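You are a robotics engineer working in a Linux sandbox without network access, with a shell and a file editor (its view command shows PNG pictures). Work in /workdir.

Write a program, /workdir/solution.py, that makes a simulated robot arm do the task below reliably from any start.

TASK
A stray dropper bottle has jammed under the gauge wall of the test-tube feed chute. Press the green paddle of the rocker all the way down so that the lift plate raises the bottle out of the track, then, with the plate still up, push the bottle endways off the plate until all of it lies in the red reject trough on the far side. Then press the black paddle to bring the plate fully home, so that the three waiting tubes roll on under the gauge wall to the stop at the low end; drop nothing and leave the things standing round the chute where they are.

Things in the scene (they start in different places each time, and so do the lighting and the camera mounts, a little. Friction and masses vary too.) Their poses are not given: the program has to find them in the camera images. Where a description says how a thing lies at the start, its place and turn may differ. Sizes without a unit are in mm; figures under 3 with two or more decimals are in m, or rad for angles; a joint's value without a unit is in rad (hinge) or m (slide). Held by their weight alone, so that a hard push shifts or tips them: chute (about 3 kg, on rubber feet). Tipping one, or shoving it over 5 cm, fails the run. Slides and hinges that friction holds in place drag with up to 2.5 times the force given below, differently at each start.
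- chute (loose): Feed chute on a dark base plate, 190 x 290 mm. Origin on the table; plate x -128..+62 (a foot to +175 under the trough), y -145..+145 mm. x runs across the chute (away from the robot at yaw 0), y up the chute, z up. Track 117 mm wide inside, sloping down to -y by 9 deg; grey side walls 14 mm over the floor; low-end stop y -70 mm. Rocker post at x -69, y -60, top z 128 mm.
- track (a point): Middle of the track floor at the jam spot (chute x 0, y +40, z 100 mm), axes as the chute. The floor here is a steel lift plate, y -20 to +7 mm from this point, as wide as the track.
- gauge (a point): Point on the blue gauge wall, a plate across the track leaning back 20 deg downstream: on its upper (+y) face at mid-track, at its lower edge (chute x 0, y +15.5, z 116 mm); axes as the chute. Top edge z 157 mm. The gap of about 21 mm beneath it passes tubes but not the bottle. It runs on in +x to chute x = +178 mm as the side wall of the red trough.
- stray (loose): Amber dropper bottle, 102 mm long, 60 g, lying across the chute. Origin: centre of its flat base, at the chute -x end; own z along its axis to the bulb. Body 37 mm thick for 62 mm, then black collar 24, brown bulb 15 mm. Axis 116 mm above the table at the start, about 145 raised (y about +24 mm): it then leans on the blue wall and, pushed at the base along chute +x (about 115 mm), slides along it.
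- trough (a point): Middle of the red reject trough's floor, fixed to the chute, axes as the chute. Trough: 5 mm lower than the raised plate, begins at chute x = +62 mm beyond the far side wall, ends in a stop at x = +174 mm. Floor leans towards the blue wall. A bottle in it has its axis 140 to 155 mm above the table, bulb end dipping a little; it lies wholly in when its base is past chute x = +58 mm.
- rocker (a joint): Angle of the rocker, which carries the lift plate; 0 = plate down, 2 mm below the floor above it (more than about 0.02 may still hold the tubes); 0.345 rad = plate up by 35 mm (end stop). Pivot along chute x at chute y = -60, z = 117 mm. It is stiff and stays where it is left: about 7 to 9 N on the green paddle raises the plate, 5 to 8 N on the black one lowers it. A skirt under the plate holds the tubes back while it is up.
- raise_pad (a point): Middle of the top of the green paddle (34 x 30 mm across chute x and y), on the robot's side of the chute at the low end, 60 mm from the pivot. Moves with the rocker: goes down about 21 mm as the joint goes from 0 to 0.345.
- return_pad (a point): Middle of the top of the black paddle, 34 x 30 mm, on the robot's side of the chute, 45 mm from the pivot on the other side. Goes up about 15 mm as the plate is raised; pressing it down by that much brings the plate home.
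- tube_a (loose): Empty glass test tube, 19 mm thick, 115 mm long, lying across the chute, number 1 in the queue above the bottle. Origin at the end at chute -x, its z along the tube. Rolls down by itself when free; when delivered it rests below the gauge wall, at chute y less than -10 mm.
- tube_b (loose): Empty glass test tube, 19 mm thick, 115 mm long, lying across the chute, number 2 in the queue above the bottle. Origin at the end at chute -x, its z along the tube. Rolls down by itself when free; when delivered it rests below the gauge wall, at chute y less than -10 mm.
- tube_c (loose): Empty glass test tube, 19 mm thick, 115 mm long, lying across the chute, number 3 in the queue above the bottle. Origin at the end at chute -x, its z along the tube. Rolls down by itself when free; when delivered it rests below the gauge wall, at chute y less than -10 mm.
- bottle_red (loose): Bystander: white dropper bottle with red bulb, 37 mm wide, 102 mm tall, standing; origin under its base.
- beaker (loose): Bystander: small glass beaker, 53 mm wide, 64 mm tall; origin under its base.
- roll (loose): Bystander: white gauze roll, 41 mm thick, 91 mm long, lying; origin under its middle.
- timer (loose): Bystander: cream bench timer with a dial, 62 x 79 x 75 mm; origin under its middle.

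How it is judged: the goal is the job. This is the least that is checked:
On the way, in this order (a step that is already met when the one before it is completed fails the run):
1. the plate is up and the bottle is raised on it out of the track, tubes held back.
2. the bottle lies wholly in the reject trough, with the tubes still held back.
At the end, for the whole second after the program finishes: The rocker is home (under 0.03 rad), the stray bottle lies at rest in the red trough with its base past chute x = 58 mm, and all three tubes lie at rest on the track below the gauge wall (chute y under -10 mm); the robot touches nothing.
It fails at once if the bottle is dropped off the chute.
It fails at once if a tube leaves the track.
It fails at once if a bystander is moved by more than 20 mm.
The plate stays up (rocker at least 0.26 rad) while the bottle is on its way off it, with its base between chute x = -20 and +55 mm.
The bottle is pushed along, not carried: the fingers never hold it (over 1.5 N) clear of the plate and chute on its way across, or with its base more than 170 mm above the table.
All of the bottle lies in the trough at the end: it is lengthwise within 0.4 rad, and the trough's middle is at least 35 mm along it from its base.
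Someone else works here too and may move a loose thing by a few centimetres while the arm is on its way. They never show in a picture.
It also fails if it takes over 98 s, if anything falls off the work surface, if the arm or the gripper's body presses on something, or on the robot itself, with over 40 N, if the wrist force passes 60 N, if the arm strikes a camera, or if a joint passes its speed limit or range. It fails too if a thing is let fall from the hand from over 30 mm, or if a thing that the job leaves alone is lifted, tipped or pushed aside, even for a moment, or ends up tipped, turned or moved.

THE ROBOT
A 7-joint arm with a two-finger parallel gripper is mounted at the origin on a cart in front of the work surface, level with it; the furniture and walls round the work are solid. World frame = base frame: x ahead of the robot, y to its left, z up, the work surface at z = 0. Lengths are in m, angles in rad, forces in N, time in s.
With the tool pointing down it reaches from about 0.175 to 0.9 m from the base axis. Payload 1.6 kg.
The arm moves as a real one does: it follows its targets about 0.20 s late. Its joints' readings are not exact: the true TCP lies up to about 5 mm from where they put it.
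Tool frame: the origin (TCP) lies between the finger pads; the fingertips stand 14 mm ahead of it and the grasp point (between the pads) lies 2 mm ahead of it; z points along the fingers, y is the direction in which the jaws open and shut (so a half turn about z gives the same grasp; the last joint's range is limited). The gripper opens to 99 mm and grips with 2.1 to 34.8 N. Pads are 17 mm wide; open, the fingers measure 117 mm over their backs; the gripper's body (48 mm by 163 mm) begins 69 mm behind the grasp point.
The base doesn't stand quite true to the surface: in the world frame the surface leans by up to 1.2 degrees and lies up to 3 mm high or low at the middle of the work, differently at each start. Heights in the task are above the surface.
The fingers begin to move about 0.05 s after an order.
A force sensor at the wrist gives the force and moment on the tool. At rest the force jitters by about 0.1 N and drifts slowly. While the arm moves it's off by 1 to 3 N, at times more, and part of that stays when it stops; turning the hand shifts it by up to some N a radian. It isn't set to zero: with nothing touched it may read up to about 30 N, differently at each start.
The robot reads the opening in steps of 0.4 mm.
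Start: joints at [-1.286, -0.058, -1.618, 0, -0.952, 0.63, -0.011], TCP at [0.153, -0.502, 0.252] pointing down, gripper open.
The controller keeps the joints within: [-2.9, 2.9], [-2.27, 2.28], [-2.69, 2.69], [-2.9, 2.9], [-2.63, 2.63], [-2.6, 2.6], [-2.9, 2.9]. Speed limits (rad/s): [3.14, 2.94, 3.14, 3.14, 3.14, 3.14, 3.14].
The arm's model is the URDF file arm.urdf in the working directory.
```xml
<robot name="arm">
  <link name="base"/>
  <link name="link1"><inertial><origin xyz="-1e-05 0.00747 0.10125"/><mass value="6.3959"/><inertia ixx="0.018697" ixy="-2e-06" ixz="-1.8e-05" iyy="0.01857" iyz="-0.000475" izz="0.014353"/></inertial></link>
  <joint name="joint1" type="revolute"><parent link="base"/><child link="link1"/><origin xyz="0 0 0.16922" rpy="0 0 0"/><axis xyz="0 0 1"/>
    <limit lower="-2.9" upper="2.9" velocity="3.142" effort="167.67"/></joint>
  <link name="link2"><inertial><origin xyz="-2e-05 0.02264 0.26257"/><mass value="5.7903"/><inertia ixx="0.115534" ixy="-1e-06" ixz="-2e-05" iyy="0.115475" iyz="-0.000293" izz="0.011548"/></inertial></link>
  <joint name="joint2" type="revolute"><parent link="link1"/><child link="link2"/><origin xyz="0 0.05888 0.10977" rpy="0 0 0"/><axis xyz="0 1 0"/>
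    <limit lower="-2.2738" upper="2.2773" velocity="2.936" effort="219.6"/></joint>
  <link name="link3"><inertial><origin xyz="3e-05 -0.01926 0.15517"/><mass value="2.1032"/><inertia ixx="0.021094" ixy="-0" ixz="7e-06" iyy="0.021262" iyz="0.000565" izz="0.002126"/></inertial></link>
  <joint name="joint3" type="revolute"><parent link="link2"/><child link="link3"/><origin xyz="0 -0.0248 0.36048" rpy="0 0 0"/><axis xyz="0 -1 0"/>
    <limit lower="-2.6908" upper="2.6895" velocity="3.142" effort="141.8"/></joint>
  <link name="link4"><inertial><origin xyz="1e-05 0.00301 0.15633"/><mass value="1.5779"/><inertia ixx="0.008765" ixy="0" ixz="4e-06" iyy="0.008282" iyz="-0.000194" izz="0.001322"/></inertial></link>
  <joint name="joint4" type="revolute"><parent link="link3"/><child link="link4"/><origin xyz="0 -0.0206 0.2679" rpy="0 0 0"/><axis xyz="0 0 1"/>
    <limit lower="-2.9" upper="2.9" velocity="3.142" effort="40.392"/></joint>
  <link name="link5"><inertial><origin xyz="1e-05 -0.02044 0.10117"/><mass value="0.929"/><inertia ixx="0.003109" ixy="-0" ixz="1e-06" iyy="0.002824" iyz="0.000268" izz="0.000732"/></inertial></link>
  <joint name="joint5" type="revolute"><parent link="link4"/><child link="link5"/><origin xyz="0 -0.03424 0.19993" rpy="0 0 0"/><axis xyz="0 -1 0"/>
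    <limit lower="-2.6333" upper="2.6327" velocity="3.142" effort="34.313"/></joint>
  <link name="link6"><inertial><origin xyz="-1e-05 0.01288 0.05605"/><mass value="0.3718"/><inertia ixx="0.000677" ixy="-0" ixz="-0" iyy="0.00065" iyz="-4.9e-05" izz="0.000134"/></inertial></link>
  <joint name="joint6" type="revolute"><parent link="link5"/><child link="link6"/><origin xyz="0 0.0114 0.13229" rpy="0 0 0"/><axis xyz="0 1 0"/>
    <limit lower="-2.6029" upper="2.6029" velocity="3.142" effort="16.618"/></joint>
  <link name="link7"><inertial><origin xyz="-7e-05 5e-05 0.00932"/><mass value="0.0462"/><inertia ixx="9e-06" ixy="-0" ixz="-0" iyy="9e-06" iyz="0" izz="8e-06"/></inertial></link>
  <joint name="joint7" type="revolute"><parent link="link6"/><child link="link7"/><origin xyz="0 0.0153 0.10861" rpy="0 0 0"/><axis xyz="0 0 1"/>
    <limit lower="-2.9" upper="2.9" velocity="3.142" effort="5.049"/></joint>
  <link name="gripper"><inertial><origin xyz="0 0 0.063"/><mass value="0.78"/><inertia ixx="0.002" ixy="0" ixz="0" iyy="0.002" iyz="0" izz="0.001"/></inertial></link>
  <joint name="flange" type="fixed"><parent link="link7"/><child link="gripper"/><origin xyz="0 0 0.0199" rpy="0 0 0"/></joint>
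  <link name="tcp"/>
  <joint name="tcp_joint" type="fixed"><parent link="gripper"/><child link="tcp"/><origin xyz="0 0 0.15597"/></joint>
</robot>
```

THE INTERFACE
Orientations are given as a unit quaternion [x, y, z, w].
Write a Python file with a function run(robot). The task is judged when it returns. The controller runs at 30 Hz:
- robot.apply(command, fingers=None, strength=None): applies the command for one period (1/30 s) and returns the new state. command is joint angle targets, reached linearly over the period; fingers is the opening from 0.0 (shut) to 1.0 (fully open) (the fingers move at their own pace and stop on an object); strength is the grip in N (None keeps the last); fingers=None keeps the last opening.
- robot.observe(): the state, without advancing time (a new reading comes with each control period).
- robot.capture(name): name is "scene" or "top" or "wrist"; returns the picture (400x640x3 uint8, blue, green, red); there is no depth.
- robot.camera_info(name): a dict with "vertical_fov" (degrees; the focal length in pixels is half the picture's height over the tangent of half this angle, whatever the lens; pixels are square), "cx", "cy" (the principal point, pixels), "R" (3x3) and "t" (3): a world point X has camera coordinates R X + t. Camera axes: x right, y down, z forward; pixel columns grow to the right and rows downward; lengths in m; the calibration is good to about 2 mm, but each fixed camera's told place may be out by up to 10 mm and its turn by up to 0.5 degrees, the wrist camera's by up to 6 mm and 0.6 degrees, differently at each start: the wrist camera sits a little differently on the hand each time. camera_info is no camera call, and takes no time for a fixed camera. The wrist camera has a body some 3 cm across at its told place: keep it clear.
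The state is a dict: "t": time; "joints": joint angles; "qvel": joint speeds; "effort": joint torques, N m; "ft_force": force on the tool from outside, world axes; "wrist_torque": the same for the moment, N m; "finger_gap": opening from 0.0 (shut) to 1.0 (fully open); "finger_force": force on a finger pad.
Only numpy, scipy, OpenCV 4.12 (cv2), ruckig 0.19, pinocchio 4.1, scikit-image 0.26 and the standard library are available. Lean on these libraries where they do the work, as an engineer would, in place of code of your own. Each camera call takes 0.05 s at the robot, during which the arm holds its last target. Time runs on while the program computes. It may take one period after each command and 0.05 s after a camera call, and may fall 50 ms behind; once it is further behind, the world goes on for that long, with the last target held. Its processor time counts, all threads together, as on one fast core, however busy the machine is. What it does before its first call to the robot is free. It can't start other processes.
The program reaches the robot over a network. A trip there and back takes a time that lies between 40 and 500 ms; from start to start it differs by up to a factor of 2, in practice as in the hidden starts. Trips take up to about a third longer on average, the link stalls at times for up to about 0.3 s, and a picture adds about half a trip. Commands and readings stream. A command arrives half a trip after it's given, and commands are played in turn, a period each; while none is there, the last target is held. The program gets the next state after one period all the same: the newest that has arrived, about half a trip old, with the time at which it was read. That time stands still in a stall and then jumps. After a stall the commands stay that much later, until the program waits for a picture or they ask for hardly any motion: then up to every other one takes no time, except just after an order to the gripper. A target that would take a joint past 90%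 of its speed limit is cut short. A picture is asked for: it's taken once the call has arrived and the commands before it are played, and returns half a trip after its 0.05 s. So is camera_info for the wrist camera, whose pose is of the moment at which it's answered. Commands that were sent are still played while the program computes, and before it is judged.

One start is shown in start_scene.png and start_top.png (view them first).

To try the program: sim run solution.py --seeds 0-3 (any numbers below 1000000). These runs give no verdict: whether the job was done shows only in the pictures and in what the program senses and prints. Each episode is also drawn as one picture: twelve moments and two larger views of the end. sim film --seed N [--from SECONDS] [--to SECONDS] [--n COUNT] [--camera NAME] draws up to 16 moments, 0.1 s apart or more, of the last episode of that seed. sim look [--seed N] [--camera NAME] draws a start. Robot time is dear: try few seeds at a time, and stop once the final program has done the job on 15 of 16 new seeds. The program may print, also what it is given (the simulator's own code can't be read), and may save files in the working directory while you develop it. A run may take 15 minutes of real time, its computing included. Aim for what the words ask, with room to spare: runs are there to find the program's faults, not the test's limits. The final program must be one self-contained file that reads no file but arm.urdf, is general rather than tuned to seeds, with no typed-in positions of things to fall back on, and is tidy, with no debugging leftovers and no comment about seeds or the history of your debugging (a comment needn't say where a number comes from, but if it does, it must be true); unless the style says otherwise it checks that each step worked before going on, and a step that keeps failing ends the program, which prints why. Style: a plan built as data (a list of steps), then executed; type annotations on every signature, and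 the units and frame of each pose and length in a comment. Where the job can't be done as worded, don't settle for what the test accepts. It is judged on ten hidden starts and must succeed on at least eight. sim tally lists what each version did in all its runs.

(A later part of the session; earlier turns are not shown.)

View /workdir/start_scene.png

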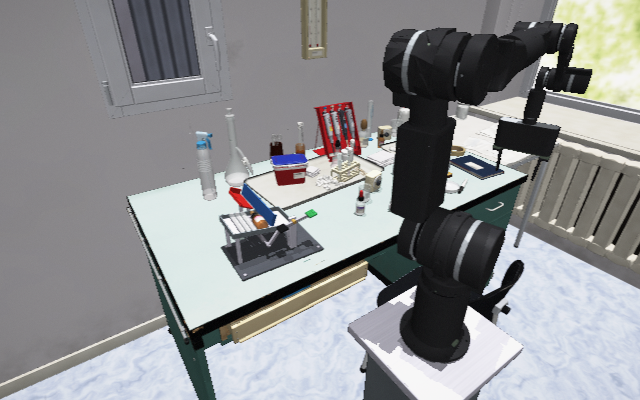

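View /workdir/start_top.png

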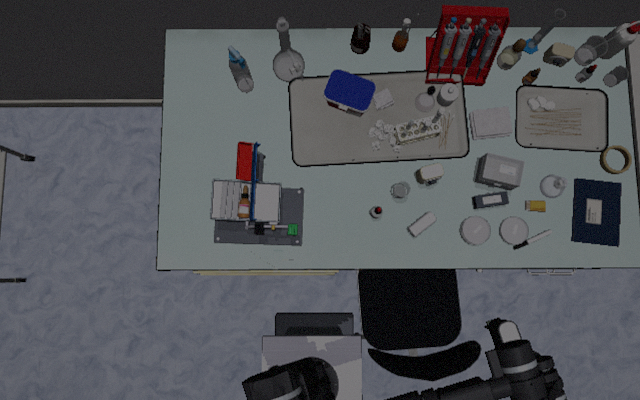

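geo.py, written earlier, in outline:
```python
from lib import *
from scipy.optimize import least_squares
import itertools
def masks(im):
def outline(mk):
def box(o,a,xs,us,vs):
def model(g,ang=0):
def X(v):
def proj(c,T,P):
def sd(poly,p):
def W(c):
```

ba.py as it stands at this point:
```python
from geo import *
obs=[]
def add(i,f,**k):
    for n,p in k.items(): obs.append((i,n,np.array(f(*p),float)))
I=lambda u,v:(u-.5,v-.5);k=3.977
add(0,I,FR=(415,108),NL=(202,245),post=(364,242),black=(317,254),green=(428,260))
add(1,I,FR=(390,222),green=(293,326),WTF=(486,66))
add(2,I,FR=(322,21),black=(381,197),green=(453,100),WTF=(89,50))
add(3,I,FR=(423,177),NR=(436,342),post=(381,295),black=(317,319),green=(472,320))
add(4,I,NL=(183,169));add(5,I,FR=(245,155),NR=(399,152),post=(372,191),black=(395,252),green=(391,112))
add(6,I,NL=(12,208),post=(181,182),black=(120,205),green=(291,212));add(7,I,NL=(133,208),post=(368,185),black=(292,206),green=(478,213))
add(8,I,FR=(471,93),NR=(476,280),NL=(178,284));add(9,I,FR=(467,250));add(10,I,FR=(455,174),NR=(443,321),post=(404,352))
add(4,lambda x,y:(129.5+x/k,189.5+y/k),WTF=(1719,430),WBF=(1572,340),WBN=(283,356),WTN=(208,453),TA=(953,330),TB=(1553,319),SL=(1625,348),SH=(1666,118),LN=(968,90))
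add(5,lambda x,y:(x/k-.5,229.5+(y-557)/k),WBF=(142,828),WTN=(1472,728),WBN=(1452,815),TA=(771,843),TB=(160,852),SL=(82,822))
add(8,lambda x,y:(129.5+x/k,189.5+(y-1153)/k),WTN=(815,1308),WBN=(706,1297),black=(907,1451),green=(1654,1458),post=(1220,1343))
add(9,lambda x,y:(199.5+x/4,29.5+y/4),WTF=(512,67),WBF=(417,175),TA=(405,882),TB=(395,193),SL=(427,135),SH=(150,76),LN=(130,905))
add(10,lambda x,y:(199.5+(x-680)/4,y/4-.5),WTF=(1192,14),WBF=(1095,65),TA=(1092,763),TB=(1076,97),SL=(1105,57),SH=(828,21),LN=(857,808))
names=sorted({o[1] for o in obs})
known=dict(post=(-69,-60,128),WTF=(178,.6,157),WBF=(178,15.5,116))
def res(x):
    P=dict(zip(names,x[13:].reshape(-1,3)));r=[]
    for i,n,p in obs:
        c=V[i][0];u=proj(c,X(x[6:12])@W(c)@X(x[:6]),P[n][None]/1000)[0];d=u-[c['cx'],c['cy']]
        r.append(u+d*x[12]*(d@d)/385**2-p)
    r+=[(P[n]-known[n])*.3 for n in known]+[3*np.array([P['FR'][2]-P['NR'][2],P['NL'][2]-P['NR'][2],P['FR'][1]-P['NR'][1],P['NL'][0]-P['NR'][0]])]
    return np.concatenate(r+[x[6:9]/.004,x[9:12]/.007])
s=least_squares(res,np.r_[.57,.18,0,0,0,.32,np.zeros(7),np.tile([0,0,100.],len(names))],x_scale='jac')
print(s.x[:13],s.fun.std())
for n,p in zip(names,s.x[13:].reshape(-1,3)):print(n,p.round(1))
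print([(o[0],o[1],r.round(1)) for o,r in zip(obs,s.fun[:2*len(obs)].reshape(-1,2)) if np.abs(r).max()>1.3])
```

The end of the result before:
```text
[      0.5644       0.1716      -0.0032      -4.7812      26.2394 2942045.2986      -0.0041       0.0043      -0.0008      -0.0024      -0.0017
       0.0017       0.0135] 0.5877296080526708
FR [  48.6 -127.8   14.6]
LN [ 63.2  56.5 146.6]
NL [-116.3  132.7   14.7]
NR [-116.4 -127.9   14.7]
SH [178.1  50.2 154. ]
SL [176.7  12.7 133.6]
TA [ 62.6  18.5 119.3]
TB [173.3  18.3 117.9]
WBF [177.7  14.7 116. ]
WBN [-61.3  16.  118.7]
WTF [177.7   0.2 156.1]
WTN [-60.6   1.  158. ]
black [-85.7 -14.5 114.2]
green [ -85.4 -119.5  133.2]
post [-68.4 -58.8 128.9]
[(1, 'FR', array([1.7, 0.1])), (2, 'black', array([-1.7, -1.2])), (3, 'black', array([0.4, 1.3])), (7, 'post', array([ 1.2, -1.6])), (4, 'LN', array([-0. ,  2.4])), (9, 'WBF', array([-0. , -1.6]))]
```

```bash
cd /workdir; sed -i "s/P\['NL'\]\[0\]-P\['NR'\]\[0\]\]/P['NL'][0]-P['NR'][0],P['NL'][1]+P['NR'][1],P['FR'][0]+P['NR'][0]+66]/; s/known=dict.*/known=dict(post=(-69,-60,128),WTN=(-61,.6,157))/; s/x_scale='jac')/method='lm',x_scale=np.r_[np.ones(13)*.01,np.ones(3*len(names))*10])/" ba.py; python3 ba.py
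cat > geo2.py <<'E'
from geo import *
G0=dict(wx0=-61.5,wt=3,dy=-0.5,dz=-1,r0=-60,r1=63,r2=170,rw=3,rd=12,rv0=5,rv1=40,ta=0.5,ty=18.5,tz=119,tw=46,tt=3,lh=6,lt=3,sx1=178,sx0=174,su0=2,su1=45,sh=16,gx=-86,gy=-58,gz=18,ga=-0.17,gt=5)
def model(g,ang=0):
    w=((15.5,116),np.radians(20));w2=((15.5+g['dy'],116+g['dz']),np.radians(20))
    blue=[box(*w,(g['wx0'],61.5),(-g['wt'],0),(0,43.6)),box(*w2,(61.5,178),(-g['wt'],0),(0,43.6))]+[box(*w,(g[k]-g['rw']/2,g[k]+g['rw']/2),(-g['rd'],-1),(g['rv0'],g['rv1'])) for k in('r0','r1','r2')]
    t=((g['ty'],g['tz']),g['ta'])
    red=[box(*t,(62,g['sx0']),(0,g['tw']),(-g['tt'],0)),box(*t,(62,g['sx0']),(g['tw']-g['lt'],g['tw']),(0,g['lh'])),box(*t,(g['sx0'],g['sx1']),(g['su0'],g['su1']),(0,g['sh']))]
    green=[box((-60+g['gy'],117+g['gz']),g['ga'],(g['gx']-17,g['gx']+17),(-15,15),(-g['gt'],0))]
    return dict(blue=blue,red=red,green=green)
O=[{k:outline(mk) for k,mk in masks(v[1]).items()} for v in V]
keys=list(G0);g0=np.array([G0[k] for k in keys],float);gs=np.array([0.03 if k in('ta','ga') else 2 for k in keys])
pts={}
exec(open('ba.py').read().split('names=')[0].replace('from geo import *',''))
SC=dict(FR=(50,-130,14),NR=(-116,-130,14),NL=(-116,130,14))
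def rob(r,fs): return np.sign(r)*fs*np.sqrt(np.log1p((r/fs)**2))
def cam(x,i): return X(x[6:12])@X(x[13+6*i:19+6*i]*1e-3)@W(V[i][0])@X(x[:6])
def res(x,fs):
    M=model(dict(zip(keys,g0+gs*x[13+6*len(V):])));r=[]
    for i,(v,o) in enumerate(zip(V,O)):
        T=cam(x,i)
        for k in o:
            if len(o[k]): r.append(rob(np.min([sd(proj(v[0],T,b),o[k]) for b in M[k]],0)+x[12],fs))
    for i,n,p in obs:
        if n in SC: r.append(2*(proj(V[i][0],cam(x,i),np.array([SC[n]])/1000)[0]-p))
    return np.concatenate(r+[x[6:9]/.004,x[9:12]/.007,x[13:13+6*len(V)]*2,x[13+6*len(V):]*2])
x=np.r_[.565,.172,0,0,0,.32,np.zeros(7+6*len(V)+len(keys))]
for n,fs in((6,20),(13,3),(len(x),1)):
    s=least_squares(lambda y:res(np.r_[y,x[n:]],fs),x[:n],x_scale=np.r_[np.ones(12)*1e-3,np.ones(200)][:n],max_nfev=30);x[:n]=s.x;print(x[:13],np.median(np.abs(s.fun)))
g=dict(zip(keys,g0+gs*x[13+6*len(V):]));print({k:round(float(v),2) for k,v in g.items()});print(x[13:13+6*len(V)].reshape(-1,6))
M=model(g);ims=[];Ts=[]
for i,(v,o) in enumerate(zip(V,O)):
    T=cam(x,i);im=v[1].copy();Ts.append(T)
    for k in M:
        for b in M[k]: cv2.polylines(im,[cv2.convexHull((proj(v[0],T,b)*16).astype(np.int32))],True,(0,255,255),1,cv2.LINE_AA,4)
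        for p in o[k].astype(int): im[p[1],p[0]]=(255,0,255)
    ims.append(im)
ims.append(im*0);cv2.imwrite('z.png',cv2.vconcat([cv2.hconcat(ims[i:i+3]) for i in range(0,12,3)]))
pickle.dump((x,g,Ts),open('d/fit.pkl','wb'))
c=V[0][0];print('tips',proj(c,X(x[6:12])@W(c)@fk(V[0][2]['joints']),np.array([[-.006,-.007,.014],[-.006,.007,.014],[.006,-.007,.014],[.006,.007,.014]])))
E
time python3 geo2.py
```

View /workdir/z.png

```text
[ 0.563   0.1732 -0.0029  0.0004  0.0132  0.3257 -0.004   0.0044 -0.0009 -0.0021 -0.0019  0.0019  0.0111] 0.5808173568555608
FR [  49.4 -129.9   14. ]
LN [ 62.   55.  146.7]
NL [-115.4  129.9   14. ]
NR [-115.4 -129.9   14.1]
SH [176.9  49.  155.9]
SL [175.7  11.5 135.7]
TA [ 61.8  16.9 119.6]
TB [172.5  17.  120. ]
WBF [176.9  13.4 118.3]
WBN [-62.   14.2 117.6]
WTF [176.5  -1.1 158. ]
WTN [-61.8  -0.6 157.1]
black [-86.3 -16.3 112.8]
green [ -86.  -121.3  132.1]
post [-69.1 -60.5 127.9]
[(1, 'FR', array([ 1.7, -0.1])), (2, 'black', array([-1.7, -1.2])), (3, 'black', array([0.4, 1.3])), (7, 'post', array([ 1.3, -1.6])), (4, 'LN', array([-0. ,  2.4])), (9, 'WBF', array([-0. , -1.6]))]
[ 0.5602  0.1749  0.002   0.0018 -0.0058  0.3227  0.      0.      0.      0.      0.      0.      0.    ] 1.9499903995990684
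[ 0.5635  0.1721 -0.001   0.0041  0.0089  0.3271 -0.0044  0.0046 -0.0014 -0.0026 -0.0013  0.0017  0.877 ] 0.66397497121267
[ 0.5635  0.1725 -0.0016  0.0045  0.0114  0.3254 -0.0037  0.0053 -0.     -0.0007 -0.0041  0.0032  1.1116] 0.3298938549336934
{'wx0': -62.35, 'wt': 3.06, 'dy': -0.08, 'dz': -0.33, 'r0': -60.76, 'r1': 61.36, 'r2': 172.33, 'rw': 4.17, 'rd': 13.39, 'rv0': 4.06, 'rv1': 40.91, 'ta': 0.5, 'ty': 17.64, 'tz': 118.05, 'tw': 48.29, 'tt': 3.5, 'lh': 6.05, 'lt': 3.0, 'sx1': 178.27, 'sx0': 175.13, 'su0': 4.42, 'su1': 46.65, 'sh': 17.49, 'gx': -86.01, 'gy': -60.52, 'gz': 16.16, 'ga': -0.16, 'gt': 2.72}
[[ 0.3582  0.1807  0.8929 -0.0234 -0.0184  0.3258]
 [-0.1526  0.3797  0.0427  0.0223 -0.1658 -0.5641]
 [ 0.308   0.1645  0.0776  0.0127  0.0226 -0.2446]
 [ 0.0172 -0.0822  0.0069 -0.0298  0.1439  0.1111]
 [-0.0846  0.163   0.0435 -0.1573 -0.0353 -0.0707]
 [ 0.2142  0.0851  0.1192 -0.2256  0.0087 -0.1652]
 [-0.2805 -0.516  -1.6061  0.2879  0.1661 -0.1112]
 [-0.6654 -0.2261 -0.3522  0.2013 -0.0682  0.0964]
 [ 0.0968 -0.6336 -0.6701  0.129  -0.213   0.3169]
 [ 0.0986  0.3293  1.3703 -0.1808  0.0648  0.3676]
 [ 0.0343  0.2381  0.0755 -0.0398  0.0741 -0.0458]]
tips [[273.5982 260.9073]
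 [240.4851 260.8308]
 [274.3753 286.3223]
 [241.9237 286.2551]]

real	0m30.685s
user	0m38.485s
sys	0m0.458s
```

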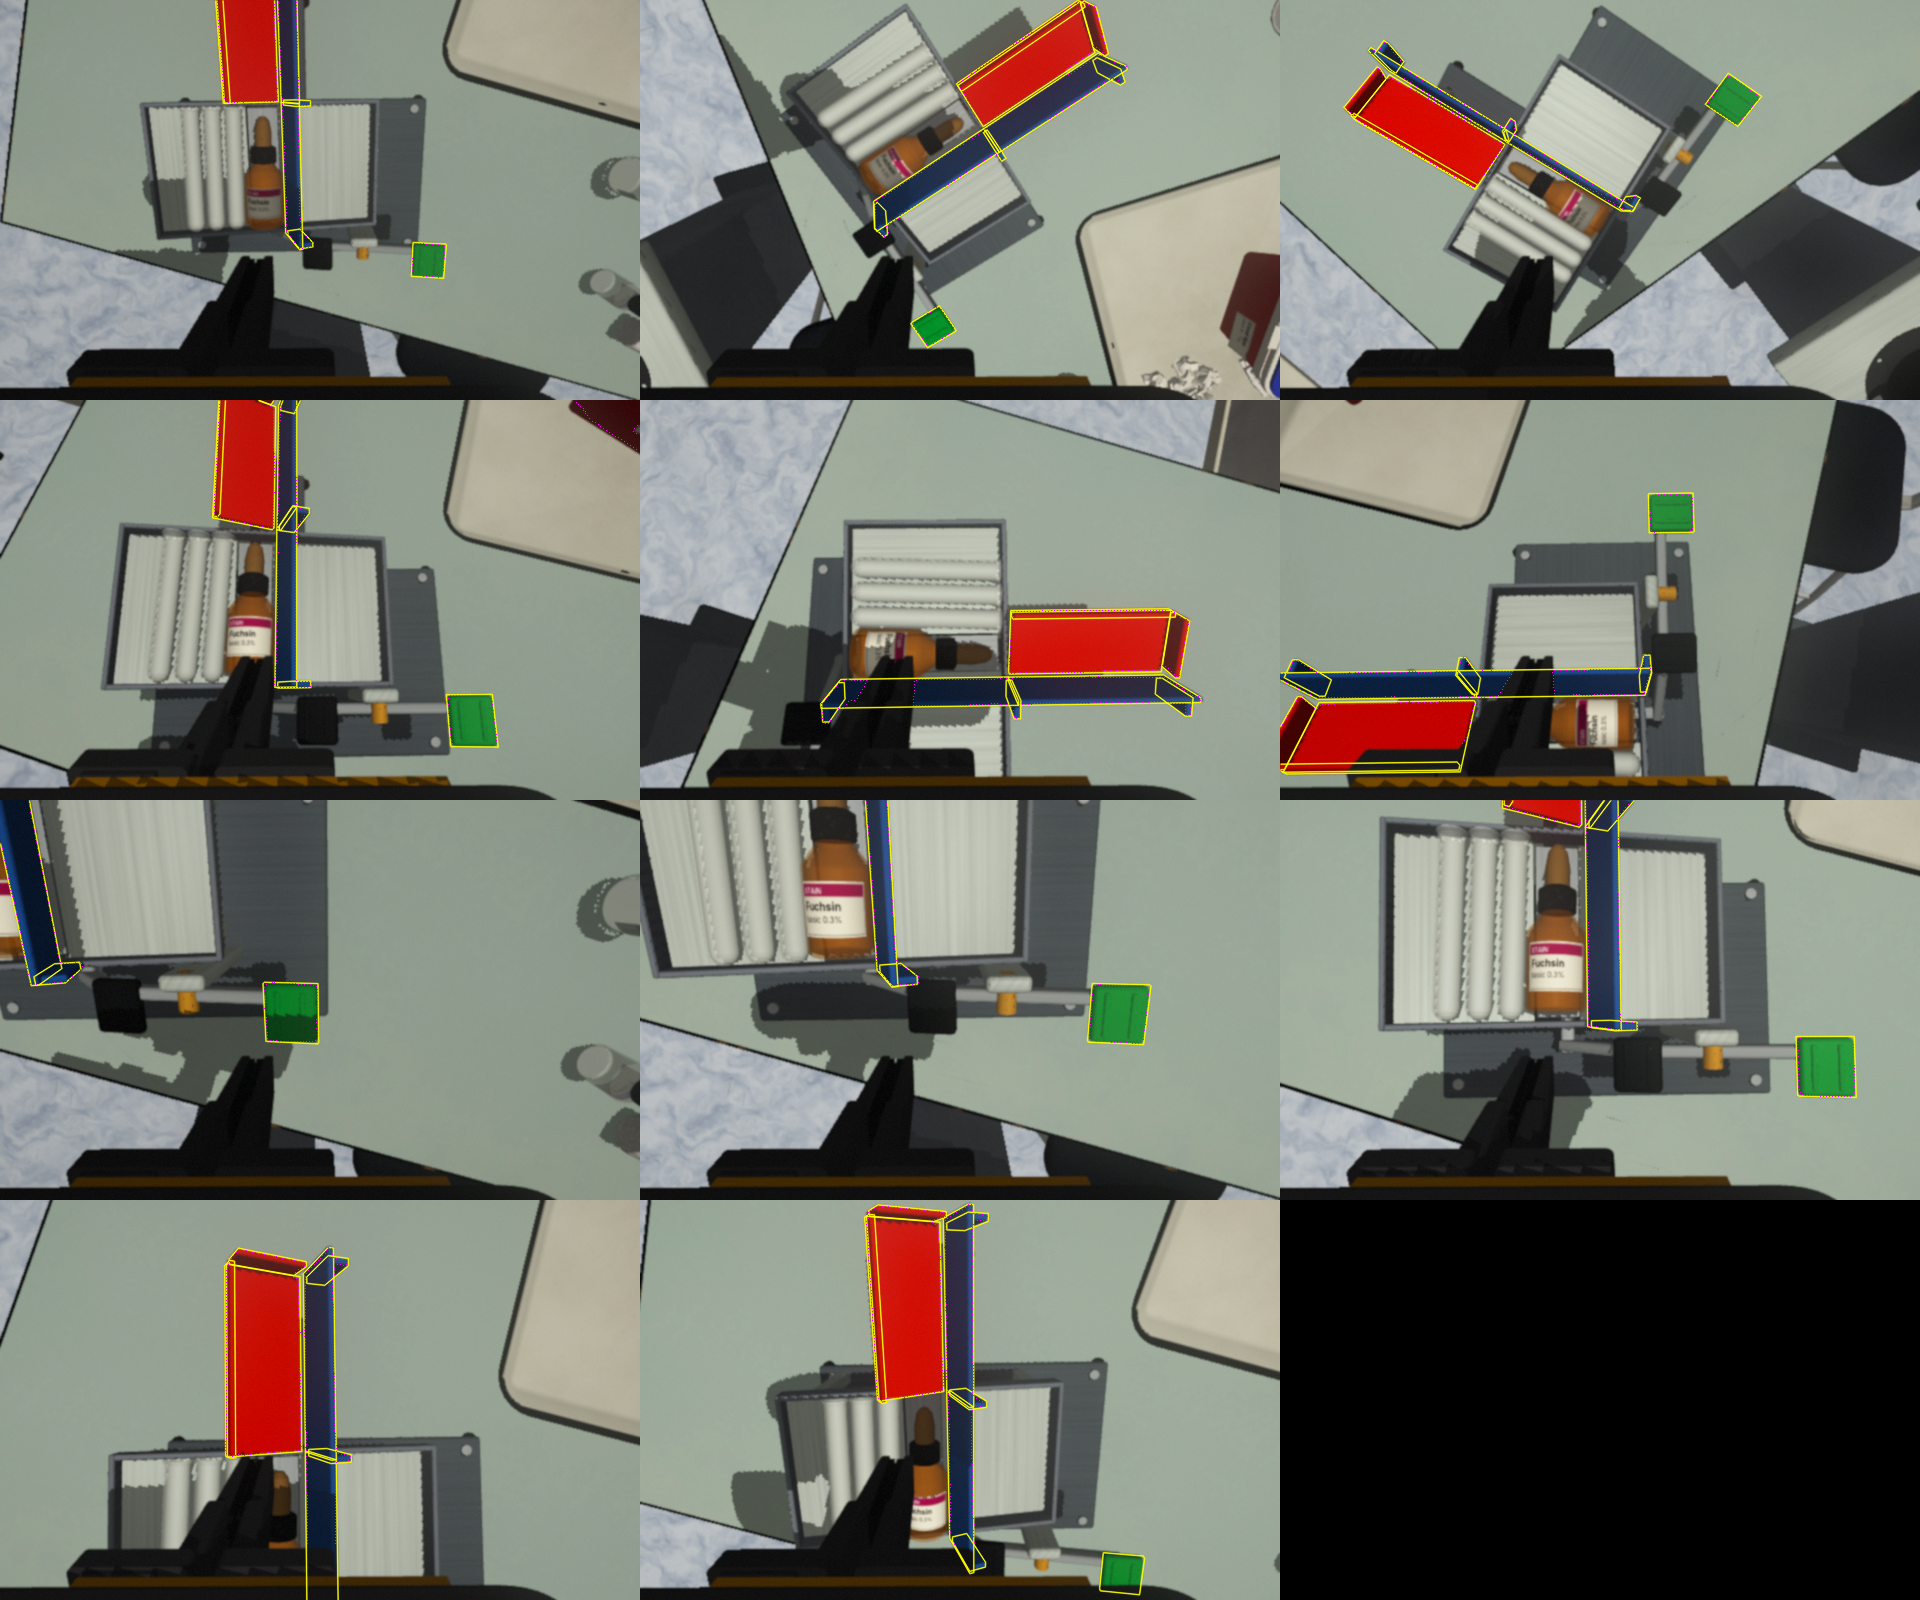

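```bash
cd /workdir; cat > solution.py <<'E'
"""Clear a stray bottle from the test-tube feed chute: lift it, push it off, lower the plate.

The chute is found by fitting a box model of its blue wall, red trough and green paddle to
their outlines in the wrist camera's pictures. All touching is done with the shut fingertips.

Units are m, rad, N and s unless a comment says otherwise. A pose is a 4x4 matrix. Frames:
  world   the robot's base: x ahead, y left, z up
  chute   on the table: x across the track towards the trough, y up the track, z up
  tip     the tool frame, moved along the fingers to the middle of the shut fingertips
  camera  x right, y down, z forward
"""
import itertools
from dataclasses import dataclass, replace
from typing import Any, Callable, Iterator, Sequence

import cv2
import numpy as np
import pinocchio as pin
from ruckig import InputParameter, Ruckig, Trajectory
from scipy.optimize import least_squares
from scipy.spatial.transform import Rotation

Array = np.ndarray


class StepFailed(Exception):
    """A step, or the check on it, did not come out as it should."""


def pose(place: Sequence[float], turn: Sequence[float] = (0.0, 0.0, 0.0)) -> Array:
    """Pose from a place (m) and a rotation vector (rad), both in the parent frame."""
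    result = np.eye(4)
    result[:3, :3] = pin.exp3(np.asarray(turn, float))
    result[:3, 3] = place
    return result


def transform(frame: Array, points: Array) -> Array:
    """Points (m) given in a frame, expressed in that frame's parent."""
    return points @ frame[:3, :3].T + frame[:3, 3]


def tip_pose(place: Sequence[float], yaw: float = 0.0, lean: float = 0.0) -> Array:
    """Tip pose (chute frame) at a place (m), pointing down with the camera on the +x side.

    lean (rad) swings the fingertips towards the camera's side; yaw (rad) turns all about z.
    """
    return pose(place, (0.0, 0.0, yaw)) @ pose((0.0, 0.0, 0.0), (0.0, np.pi - lean, 0.0))


# ---------------------------------------------------------------- the chute

def box(frame: Array, *spans: tuple[float, float]) -> Array:
    """Corners (m, parent frame) of a box with the x, y and z spans (mm) in the given frame."""
    return transform(frame, np.array(list(itertools.product(*spans))) / 1000)


# Frames of the parts, in the chute frame (m, rad). Sizes that the task does not give were
# measured in wrist camera pictures.
WALL = pose((0.0, 0.0155, 0.116), (0.349, 0.0, 0.0))      # lower edge of the wall's face
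TROUGH = pose((0.0, 0.0176, 0.118), (0.5, 0.0, 0.0))      # lower edge of the trough's floor
PIVOT = pose((0.0, -0.060, 0.117))                        # rocker at angle 0
# Middles of the paddles' tops, in the rocker's frame (m, rad).
GREEN_PAD = pose((-0.086, -0.0605, 0.0162), (-0.17, 0.0, 0.0))
BLACK_PAD = pose((-0.086, 0.0440, -0.0025), (-0.17, 0.0, 0.0))
ROCKER_UP = 0.345                                         # rad, at the end stop

# Corners of the coloured boxes: blue and red in the chute frame, green in the rocker's (m).
BLUE_BOXES = [box(WALL, (-62.4, 178), (-3, 0), (0, 43.6))] + [
    box(WALL, (x - 2, x + 2), (-13.4, -1), (4, 41)) for x in (-60.8, 61.4, 172.3)]
RED_BOXES = [box(TROUGH, (62, 175), (0, 48.3), (-3.5, 0)),
             box(TROUGH, (62, 175), (45.3, 48.3), (0, 6)),
             box(TROUGH, (175, 178.3), (4.4, 46.6), (0, 17.5))]
GREEN_BOX = box(GREEN_PAD, (-17, 17), (-15, 15), (-2.7, 0))

BOTTLE_LENGTH = 0.102                                     # m
BOTTLE_Y, BOTTLE_Z = 0.024, 0.145                         # m, chute frame: axis when raised
TROUGH_START, TROUGH_END = 0.062, 0.174                   # m, chute x


def rocker_frame(angle: float) -> Array:
    """Pose of the rocker (chute frame) at an angle (rad)."""
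    return PIVOT @ pose((0.0, 0.0, 0.0), (angle, 0.0, 0.0))


def coloured_boxes(rocker: float) -> dict[str, list[Array]]:
    """Corners (m, chute frame) of the boxes of each colour, at a rocker angle (rad)."""
    return {"blue": BLUE_BOXES, "red": RED_BOXES,
            "green": [transform(rocker_frame(rocker), GREEN_BOX)]}


# ---------------------------------------------------------------- seeing

OUTLINE_INSET = 1.1       # px by which a traced outline lies inside the model's
GRIPPER_ROW = 345         # px: the gripper's body fills the wrist picture below this row


@dataclass(frozen=True)
class Estimate:
    """What is known of the chute and of the wrist camera's errors."""
    chute: Array          # pose of the chute, world frame
    rocker: float         # rad
    mount: Array          # pose of the told camera frame in the true one
    lens: float           # radial distortion coefficient, no unit

    def shifted(self, by: Array) -> "Estimate":
        """Changed by: chute place (m) and turn (rad) in the chute frame, rocker (rad),
        mount place (m) and turn (rad) in the camera frame, lens."""
        return Estimate(self.chute @ pose(by[0:3], by[3:6]), self.rocker + by[6],
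                        pose(by[7:10], by[10:13]) @ self.mount, self.lens + by[13])


# How far a fit expects each value to be out, in the order and units of Estimate.shifted.
CALIBRATE = np.array([0.05, 0.05, 0.004, 0.012, 0.012, 0.3, 0.01] + [0.004] * 3 + [0.006] * 3 + [0.01])
TRACK = np.array([0.05, 0.05, 0.0005, 0.0, 0.0, 0.3, 0.3] + [0.0] * 7)
CONFIRM = np.array([0.003, 0.003, 0.0005, 0.0, 0.0, 0.003, 0.0] + [0.0] * 7)


class View:
    """One picture, split into colours, with the camera that took it."""

    def __init__(self, image: Array, info: dict[str, Any]) -> None:
        self.image = image
        self.focal = image.shape[0] / 2 / np.tan(np.radians(info["vertical_fov"]) / 2)  # px
        self.centre = np.array([info["cx"], info["cy"]])                                # px
        self.world = np.eye(4)                # pose of the world in the told camera frame
        self.world[:3, :3], self.world[:3, 3] = info["R"], info["t"]
        b, g, r = cv2.split(cv2.GaussianBlur(image, (3, 3), 0).astype(np.float32))
        self.masks = {
            "blue": (b - g > 0.2 * b + 3) & (b > r),
            "red": (r - np.maximum(g, b) > 0.55 * r + 3) & (np.abs(g - b) < 0.12 * r + 3),
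            "green": g - np.maximum(r, b) > 0.3 * g + 3,
            "amber": (r - b > 0.45 * r + 3) & (g - b > 0.15 * r + 2) & (g < 0.85 * r),
        }

    def blobs(self, colour: str) -> list[Array]:
        """Outlines (px) of the patches of a colour, leaving out specks."""
        contours, _ = cv2.findContours(self.masks[colour].astype(np.uint8), cv2.RETR_EXTERNAL,
                                       cv2.CHAIN_APPROX_NONE)
        return [c[:, 0].astype(float) for c in contours if cv2.contourArea(c) > 30]

    def project(self, estimate: Estimate, points: Array) -> Array:
        """Pixels of points (m, chute frame)."""
        seen = transform(estimate.mount @ self.world @ estimate.chute, points)
        flat = seen[:, :2] / seen[:, 2:]
        bend = 1 + estimate.lens * np.sum(flat ** 2, axis=1, keepdims=True)
        return self.centre + self.focal * bend * flat

    def on_level(self, pixel: Array, height: float) -> Array:
        """The point (m, world frame) at a height (m, world z) that is seen at a pixel."""
        camera = np.linalg.inv(self.world)
        ray = camera[:3, :3] @ np.append((pixel - self.centre) / self.focal, 1.0)
        return camera[:3, 3] + ray * (height - camera[2, 3]) / ray[2]

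    def sample(self, layer: Array, estimate: Estimate, points: Array) -> Array:
        """Values of a picture-sized layer at points (m, chute frame); 0 outside the picture."""
        pixels = self.project(estimate, points).astype(np.float32)[None]
        return cv2.remap(layer.astype(np.float32), pixels, None, cv2.INTER_LINEAR)[0]

    def outside(self, estimate: Estimate, boxes: list[Array], pixels: Array) -> Array:
        """How far (px) each pixel lies outside the outline of boxes (m, chute frame)."""
        distances = []
        for corners in boxes:
            flat = self.project(estimate, corners)
            hull = flat[cv2.convexHull(flat.astype(np.float32), returnPoints=False)[:, 0]]
            edges = np.diff(hull, axis=0, append=hull[:1])
            normals = edges[:, ::-1] * (1, -1) / np.hypot(*edges.T)[:, None]
            distances.append((normals @ pixels.T - np.sum(normals * hull, axis=1)[:, None]).max(axis=0))
        return np.min(distances, axis=0) + OUTLINE_INSET

    def outline(self, estimate: Estimate, colour: str) -> Array:
        """Outline pixels of those patches of a colour that lie where the chute has it."""
        boxes = coloured_boxes(estimate.rocker)[colour]
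        near = [blob for blob in self.blobs(colour) if self.outside(estimate, boxes, blob).min() < 20]
        pixels = np.vstack([np.empty((0, 2))] + near)
        whole = np.all((pixels > 1) & (pixels < (self.image.shape[1] - 2, GRIPPER_ROW)), axis=1)
        return pixels[whole][::3]


def spot_chute(view: View, known: Estimate) -> Estimate:
    """Rough chute pose from the green and red patches that best line up with a blue wall."""
    boxes = coloured_boxes(known.rocker)
    paddle, trough = boxes["green"][0].mean(axis=0), boxes["red"][0].mean(axis=0)  # m, chute frame
    span = trough - paddle
    wall_top = np.linspace((-0.06, 0.0, 0.155), (0.17, 0.0, 0.155), 24)             # m, chute frame
    blue = cv2.dilate(view.masks["blue"].astype(np.uint8), np.ones((9, 9), np.uint8))
    best, best_score = None, 0.3
    for green, red in itertools.product(view.blobs("green"), view.blobs("red")):
        start = view.on_level(green.mean(axis=0), paddle[2])                        # m, world frame
        seen = view.on_level(red.mean(axis=0), trough[2]) - start
        if abs(np.linalg.norm(seen) - np.linalg.norm(span)) > 0.04:
            continue
        yaw = np.arctan2(seen[1], seen[0]) - np.arctan2(span[1], span[0])
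        guess = replace(known, chute=pose(start, (0.0, 0.0, yaw)) @ pose(-paddle))
        score = view.sample(blue, guess, wall_top).mean()
        if score > best_score:
            best, best_score = guess, score
    if best is None:
        raise StepFailed("the chute is not to be seen")
    return best


def fit_chute(views: list[View], start: Estimate, spread: Array) -> Estimate:
    """Fit the model to the outlines in the views; values whose spread is 0 stay as they are."""
    outlines = [(view, colour, pixels) for view in views for colour in ("blue", "red", "green")
                if len(pixels := view.outline(start, colour))]
    if not {"blue", "green"} <= {colour for _, colour, _ in outlines}:
        raise StepFailed("the chute is not where it was expected")
    scaling = np.diag(spread)[:, spread > 0]

    def misses(values: Array) -> list[Array]:
        estimate = start.shifted(scaling @ values)
        boxes = coloured_boxes(estimate.rocker)
        return [view.outside(estimate, boxes[colour], pixels) for view, colour, pixels in outlines]

    def residuals(values: Array, scale: float) -> Array:
        # Cauchy loss with a scale (px) on the outlines only; the prior stays quadratic.
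        miss = np.concatenate(misses(values))
        return np.append(np.sign(miss) * np.sqrt(np.log1p((miss / scale) ** 2)), values)

    values = np.zeros(scaling.shape[1])
    for scale in (6.0, 1.5):
        values = least_squares(residuals, values, args=(scale,), method="lm", ftol=1e-3).x
    if min(np.mean(np.abs(miss) < 2.0) for miss in misses(values) if len(miss) > 20) < 0.55:
        raise StepFailed("the chute's outline does not match: it may have been moved")
    return start.shifted(scaling @ values)


def bottle_base(view: View, estimate: Estimate) -> float:
    """Chute x (m) of the base of the bottle that lies along the wall, on the plate or beyond."""
    xs = np.arange(-0.070, TROUGH_END + 0.006, 0.0005)                              # m, chute x
    back = np.column_stack([xs, np.full_like(xs, BOTTLE_Y), np.full_like(xs, BOTTLE_Z + 0.012)])
    amber = xs[view.sample(view.masks["amber"], estimate, back) > 0.5]
    if len(amber) < 40 or abs(np.ptp(amber) - BOTTLE_LENGTH) > 0.015:
        raise StepFailed("the bottle is not lying along the wall")
    return float(amber[0])


# ---------------------------------------------------------------- moving

PERIOD = 1 / 30           # s
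FINGERTIP = 0.014         # m from the TCP along tool z


def ramp(speed: float, acceleration: float) -> Iterator[float]:
    """Jerk-limited progress from 0 to 1, one value a period; limits are per s and per s^2."""
    goal = InputParameter(1)
    goal.target_position = [1.0]
    goal.max_velocity, goal.max_acceleration, goal.max_jerk = [speed], [acceleration], [8 * acceleration]
    path = Trajectory(1)
    Ruckig(1).calculate(goal, path)
    for t in np.linspace(0, path.duration, int(path.duration / PERIOD) + 2)[1:]:
        yield path.at_time(t)[0][0]


class Arm:
    """Moves the shut fingertips; all poses are tip poses in the world frame."""

    def __init__(self, robot: Any) -> None:
        self.model = pin.buildModelFromUrdf("arm.urdf")
        self.data = self.model.createData()
        tcp = self.model.frames[self.model.getFrameId("tcp")]
        placement = tcp.placement * pin.SE3(pose((0.0, 0.0, FINGERTIP)))
        self.tip = self.model.addFrame(pin.Frame("tip", tcp.parentJoint, placement, pin.FrameType.OP_FRAME))
        self.data = self.model.createData()
        self.robot = robot
        self.state = robot.observe()
        self.target = np.array(self.state["joints"])      # rad, the last command

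    def forward(self, joints: Array) -> Array:
        """Tip pose at joint angles (rad)."""
        pin.framesForwardKinematics(self.model, self.data, np.asarray(joints))
        return self.data.oMf[self.tip].homogeneous.copy()

    def inverse(self, goal: Array, seed: Array) -> Array:
        """Joint angles (rad) near the seed that give a tip pose."""
        joints = seed.copy()
        for _ in range(100):
            now = self.forward(joints)
            error = np.append(goal[:3, 3] - now[:3, 3], pin.log3(goal[:3, :3] @ now[:3, :3].T))
            if np.abs(error).max() < 1e-6 and np.all(np.abs(joints) < self.model.upperPositionLimit - 0.05):
                return joints
            jacobian = pin.computeFrameJacobian(self.model, self.data, joints, self.tip, pin.LOCAL_WORLD_ALIGNED)
            step = jacobian.T @ np.linalg.solve(jacobian @ jacobian.T + 1e-5 * np.eye(6), error)
            joints += step * 0.2 / max(0.2, np.abs(step).max())
        raise StepFailed("a pose is out of reach")

    def command(self, joints: Array) -> None:
        """Send joint targets (rad) for one period, with the fingers shut."""
        self.target = joints
        self.state = self.robot.apply(joints, fingers=0.0)

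    def hold(self, seconds: float) -> Array:
        """Stay put for a time (s); returns the mean wrist force (N, world frame)."""
        forces = []
        for _ in range(round(seconds / PERIOD)):
            self.command(self.target)
            forces.append(self.state["ft_force"])
        return np.mean(forces, axis=0)

    def settle(self) -> None:
        """Wait until the readings show the arm at rest on its target."""
        for _ in range(round(3.0 / PERIOD)):
            self.command(self.target)
            if np.abs(self.state["joints"] - self.target).max() < 8e-4:
                return
        raise StepFailed("the arm does not reach its target")

    def swing(self, goal: Array) -> None:
        """Turn about the base to a far tip pose, in joint space."""
        start, seed = self.target, self.target.copy()
        here = self.forward(start)
        seed[0] += np.arctan2(goal[1, 3], goal[0, 3]) - np.arctan2(here[1, 3], here[0, 3])
        travel = self.inverse(goal, seed) - start
        size = max(np.abs(travel).max(), 1e-3)            # rad
        for share in ramp(1.2 / size, 2.0 / size):
            self.command(start + share * travel)

    def move(self, goal: Array, speed: float = 0.25, force_limit: float = np.inf) -> None:
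        """Go straight to a tip pose at a speed (m/s); fails if the force changes by the limit (N)."""
        start = self.forward(self.target)
        shift = goal[:3, 3] - start[:3, 3]                # m, world frame
        turn = pin.log3(start[:3, :3].T @ goal[:3, :3])   # rad, tip frame
        length, angle = max(np.linalg.norm(shift), 1e-4), max(np.linalg.norm(turn), 1e-4)
        unloaded = np.array(self.state["ft_force"])
        for share in ramp(min(speed / length, 1.5 / angle), min(0.6 / length, 3.5 / angle)):
            waypoint = pose(share * shift) @ start @ pose((0.0, 0.0, 0.0), share * turn)
            self.command(self.inverse(waypoint, self.target))
            if np.linalg.norm(self.state["ft_force"] - unloaded) > force_limit:
                self.move(start)
                raise StepFailed("the fingers met something in their way")

    def press(self, reach: float) -> None:
        """Press along the fingers, by at most reach (m), until a hard stop is felt."""
        start = self.forward(self.target)
        unloaded = self.hold(0.2)
        depth = 0.0                                       # m along tip z, commanded
        while depth < reach:
            load = (unloaded - self.state["ft_force"]) @ start[:3, 2]
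            if load > 26.0:
                self.hold(1.0)
                return
            depth += 0.003 * PERIOD
            self.command(self.inverse(start @ pose((0.0, 0.0, depth)), self.target))
        raise StepFailed("no end stop was felt")


# ---------------------------------------------------------------- the job

# Tip poses in the chute frame (m, rad).
SEARCH_VIEW = tip_pose((0.020, 0.0, 0.380), yaw=-0.9)
SIDE_VIEWS = [tip_pose((0.010, 0.0, 0.310), yaw=-1.0), tip_pose((0.0, -0.020, 0.310), yaw=1.0)]
OVERVIEW = tip_pose((0.020, -0.010, 0.300), lean=0.15)
CLEAR_Z = 0.190           # m, chute z: the fingertips pass over everything on the chute
PUSH_Y, PUSH_Z = 0.025, 0.139     # m, chute frame: line of the fingertips along the wall
PUSH_LEAN = 0.25          # rad: the fingertips lead, so they touch the base near its middle
TIP_LEAD = 0.0082         # m, chute x: leading edge of the leaning fingertips ahead of the tip
BASE_GOAL = 0.067         # m, chute x: leaves the bottle midway between the trough's ends


class Job:
    """The robot and what it knows, with the actions and checks that the plan is made of."""

    def __init__(self, robot: Any) -> None:
        self.robot = robot
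        self.arm = Arm(robot)
        self.known = Estimate(np.eye(4), 0.0, np.eye(4), 0.0)
        self.base_x = np.nan                              # m, chute x of the bottle's base

    def picture(self, camera: str) -> View:
        """A picture taken with the arm at rest."""
        self.arm.settle()
        return View(self.robot.capture(camera), self.robot.camera_info(camera))

    def go(self, goal: Array, speed: float = 0.25, force_limit: float = np.inf) -> None:
        """Go straight to a tip pose (chute frame); speed in m/s, force_limit in N."""
        self.arm.move(self.known.chute @ goal, speed, force_limit)

    def rise(self) -> None:
        """Take the fingertips straight up until they are clear of the chute."""
        here = np.linalg.inv(self.known.chute) @ self.arm.forward(self.arm.target)
        if here[2, 3] < CLEAR_Z:
            self.go(pose((0.0, 0.0, CLEAR_Z - here[2, 3])) @ here)

    def search(self) -> None:
        """Find the chute afresh in a wide view, keeping its known lean."""
        self.rise()
        self.go(SEARCH_VIEW)
        view = self.picture("wrist")
        offset = np.linalg.inv(self.known.chute) @ spot_chute(view, self.known).chute
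        slide = pose((*offset[:2, 3], 0.0), (0.0, 0.0, np.arctan2(offset[1, 0], offset[0, 0])))
        self.known = fit_chute([view], replace(self.known, chute=self.known.chute @ slide), TRACK)

    def inspect(self) -> View:
        """Measure the chute and the rocker from above, searching if the chute has been moved."""
        self.rise()
        self.go(OVERVIEW)
        view = self.picture("wrist")
        try:
            self.known = fit_chute([view], self.known, TRACK)
        except StepFailed:
            self.search()
            self.go(OVERVIEW)
            view = self.picture("wrist")
            self.known = fit_chute([view], self.known, TRACK)
        return view

    def confirm(self) -> None:
        """Make sure from close by that the chute is still in its place, and refine that place."""
        self.known = fit_chute([self.picture("wrist")], self.known, CONFIRM)

    def approach(self) -> None:
        """Spot the chute with the top camera and bring the wrist camera over it."""
        self.known = spot_chute(self.picture("top"), self.known)
        self.arm.swing(self.known.chute @ SEARCH_VIEW)

    def calibrate(self) -> None:
        """Fit the chute and the wrist camera's mount together, to views from several sides."""
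        self.go(SEARCH_VIEW)
        views = [self.picture("wrist")]
        self.known = spot_chute(views[0], self.known)
        for goal in SIDE_VIEWS[1:] + [OVERVIEW]:
            self.go(goal)
            views.append(self.picture("wrist"))
        self.known = fit_chute(views, self.known, CALIBRATE)

    def press_paddle(self, paddle: Array, end_angle: float) -> None:
        """Press a paddle (pose in the rocker's frame) until the rocker stops at end_angle (rad)."""
        top = (rocker_frame(self.known.rocker) @ paddle)[:3, 3]       # m, chute frame
        end = (rocker_frame(end_angle) @ paddle)[:3, 3]
        x, y = (top[:2] + end[:2]) / 2
        self.go(tip_pose((x, y, CLEAR_Z - 0.015)))
        self.confirm()
        self.go(tip_pose((x, y, top[2] + 0.008)), speed=0.06)
        self.arm.settle()
        self.arm.press(top[2] - end[2] + 0.018)

    def raise_plate(self) -> None:
        """Press the green paddle all the way down."""
        self.press_paddle(GREEN_PAD, ROCKER_UP)

    def lower_plate(self) -> None:
        """Press the black paddle all the way down."""
        self.press_paddle(BLACK_PAD, 0.0)

    def push_bottle(self) -> None:
        """Come down behind the bottle's base and slide it along the wall into the trough."""
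        behind = self.base_x - TIP_LEAD - 0.018           # m, chute x
        end = BASE_GOAL - TIP_LEAD
        self.go(tip_pose((behind, PUSH_Y, CLEAR_Z), lean=PUSH_LEAN))
        self.confirm()
        self.go(tip_pose((behind, PUSH_Y, PUSH_Z), lean=PUSH_LEAN), speed=0.05, force_limit=8.0)
        self.confirm()
        self.go(tip_pose((end, PUSH_Y, PUSH_Z), lean=PUSH_LEAN), speed=0.03, force_limit=8.0)
        self.arm.settle()
        self.go(tip_pose((end - 0.010, PUSH_Y, PUSH_Z), lean=PUSH_LEAN), speed=0.05)

    def check_plate_up(self) -> None:
        """The rocker is at its upper stop and the bottle lies raised along the wall."""
        view = self.inspect()
        print("up", self.known.rocker)
        if self.known.rocker < ROCKER_UP - 0.045:
            raise StepFailed(f"the rocker is only at {self.known.rocker:.2f} rad")
        self.base_x = bottle_base(view, self.known)
        print("base", self.base_x)

    def check_bottle_rejected(self) -> None:
        """The whole bottle lies in the trough."""
        self.base_x = bottle_base(self.inspect(), self.known)
        print("base", self.base_x)
        if self.base_x < TROUGH_START:
            raise StepFailed(f"the bottle's base is only at chute x = {1000 * self.base_x:.0f} mm")

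    def check_tubes_delivered(self) -> None:
        """The rocker is home, the bottle still in the trough, and the tubes at the low end."""
        self.check_bottle_rejected()
        print("home", self.known.rocker)


@dataclass(frozen=True)
class Step:
    """One step of the plan; both functions raise StepFailed when things are not right."""
    name: str
    act: Callable[[Job], None]
    check: Callable[[Job], None]
    tries: int = 3


PLAN = [
    Step("go to the chute", Job.approach, lambda job: None),
    Step("measure the chute", Job.calibrate, lambda job: None),
    Step("raise the plate", Job.raise_plate, Job.check_plate_up, 1),
    Step("push the bottle into the trough", Job.push_bottle, Job.check_bottle_rejected, 1),
    Step("bring the plate home", Job.lower_plate, Job.check_tubes_delivered, 1),
]


def run(robot: Any) -> None:
    """Carry out the plan."""
    job = Job(robot)
    for step in PLAN:
        try:
            step.act(job)
            step.check(job)
        except StepFailed as e:
            print(step.name, e)
            job.rise()
            return
        print(step.name, job.arm.state["t"], job.known)
E
cat > rec.py <<'E'

import pickle as _p, time as _t
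np.set_printoptions(precision=4,suppress=True,linewidth=170)
_run=run
class _Rec:
    def __init__(s,r): s.r=r;s.log=[];s.pics=[];s.infos=[];s.fits=[]
    def observe(s): return s.r.observe()
    def apply(s,q,**k):
        st=s.r.apply(q,**k);s.log.append((np.array(q),st));return st
    def capture(s,n):
        im=s.r.capture(n);s.pics.append((n,im,s.log[-1][1] if s.log else None));return im
    def camera_info(s,n):
        c=s.r.camera_info(n);s.infos.append(c);return c
def run(robot):
    global fit_chute
    r=_Rec(robot);f=fit_chute
    def g(views,start,spread):
        t=_t.process_time();e=None
        try:
            e=f(views,start,spread);return e
        finally: r.fits.append((len(r.pics)-1,None if e is None else (e.chute,e.rocker,e.mount,e.lens),_t.process_time()-t))
    fit_chute=g
    try: _run(r)
    finally:
        name='d/run_%08d.pkl'%int(abs(r.infos[0]['t'][1])*1e8)
        _p.dump(dict(log=r.log,pics=r.pics,infos=r.infos,fits=r.fits),open(name,'wb'));print(name)
E
python3 - <<'E'
import pickle,numpy as np,time,solution as S
np.set_printoptions(precision=4,suppress=True,linewidth=170)
c,im=pickle.load(open('d/p0.pkl','rb'))['top'];e0=S.Estimate(np.eye(4),0.,np.eye(4),0.)
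print(S.spot_chute(S.View(im,c),e0).chute)
V=[S.View(v[1],v[0]) for v in pickle.load(open('d/p1.pkl','rb'))]
e=S.spot_chute(V[2],e0);print(e.chute);t=time.process_time()
e=S.fit_chute(V[:3],e,S.CALIBRATE);print(e,time.process_time()-t)
for i in (6,7,8):
    t=time.process_time();print(S.fit_chute([V[i]],e,S.CONFIRM).chute[:3,3],time.process_time()-t)
print(list(S.ramp(5,50)))
E
```

```text
[[ 0.9506 -0.3105  0.      0.5591]
 [ 0.3105  0.9506  0.      0.1822]
 [ 0.      0.      1.      0.    ]
 [ 0.      0.      0.      1.    ]]
[[ 0.954  -0.2997  0.      0.5666]
 [ 0.2997  0.954   0.      0.1787]
 [ 0.      0.      1.      0.    ]
 [ 0.      0.      0.      1.    ]]
Estimate(chute=array([[ 0.9487, -0.3162,  0.0074,  0.5637],
       [ 0.3162,  0.9487, -0.0038,  0.1724],
       [-0.0059,  0.0059,  1.    , -0.0005],
       [ 0.    ,  0.    ,  0.    ,  1.    ]]), rocker=np.float64(-0.0023598463849947185), mount=array([[ 1.    ,  0.0018, -0.0069, -0.0022],
       [-0.0018,  1.    ,  0.004 ,  0.0038],
       [ 0.007 , -0.0039,  1.    ,  0.0016],
       [ 0.    ,  0.    ,  0.    ,  1.    ]]), lens=np.float64(0.0019964612550168502)) 0.5809924289999999
[0.5648 0.1737 0.0008] 0.035898027
[0.5636 0.1737 0.0004] 0.03641758500000014
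[0.5637 0.1729 0.0007] 0.047889907000000065
[0.0024275527234107115, 0.01942042178728569, 0.06554392353208922, 0.15331512668790775, 0.2774237596722803, 0.4233803671673494, 0.5766196328326505, 0.7225762403277196, 0.8466848733120924, 0.9344560764679106, 0.9805795782127141, 0.9975724472765891, 0.9999999999999998]
```

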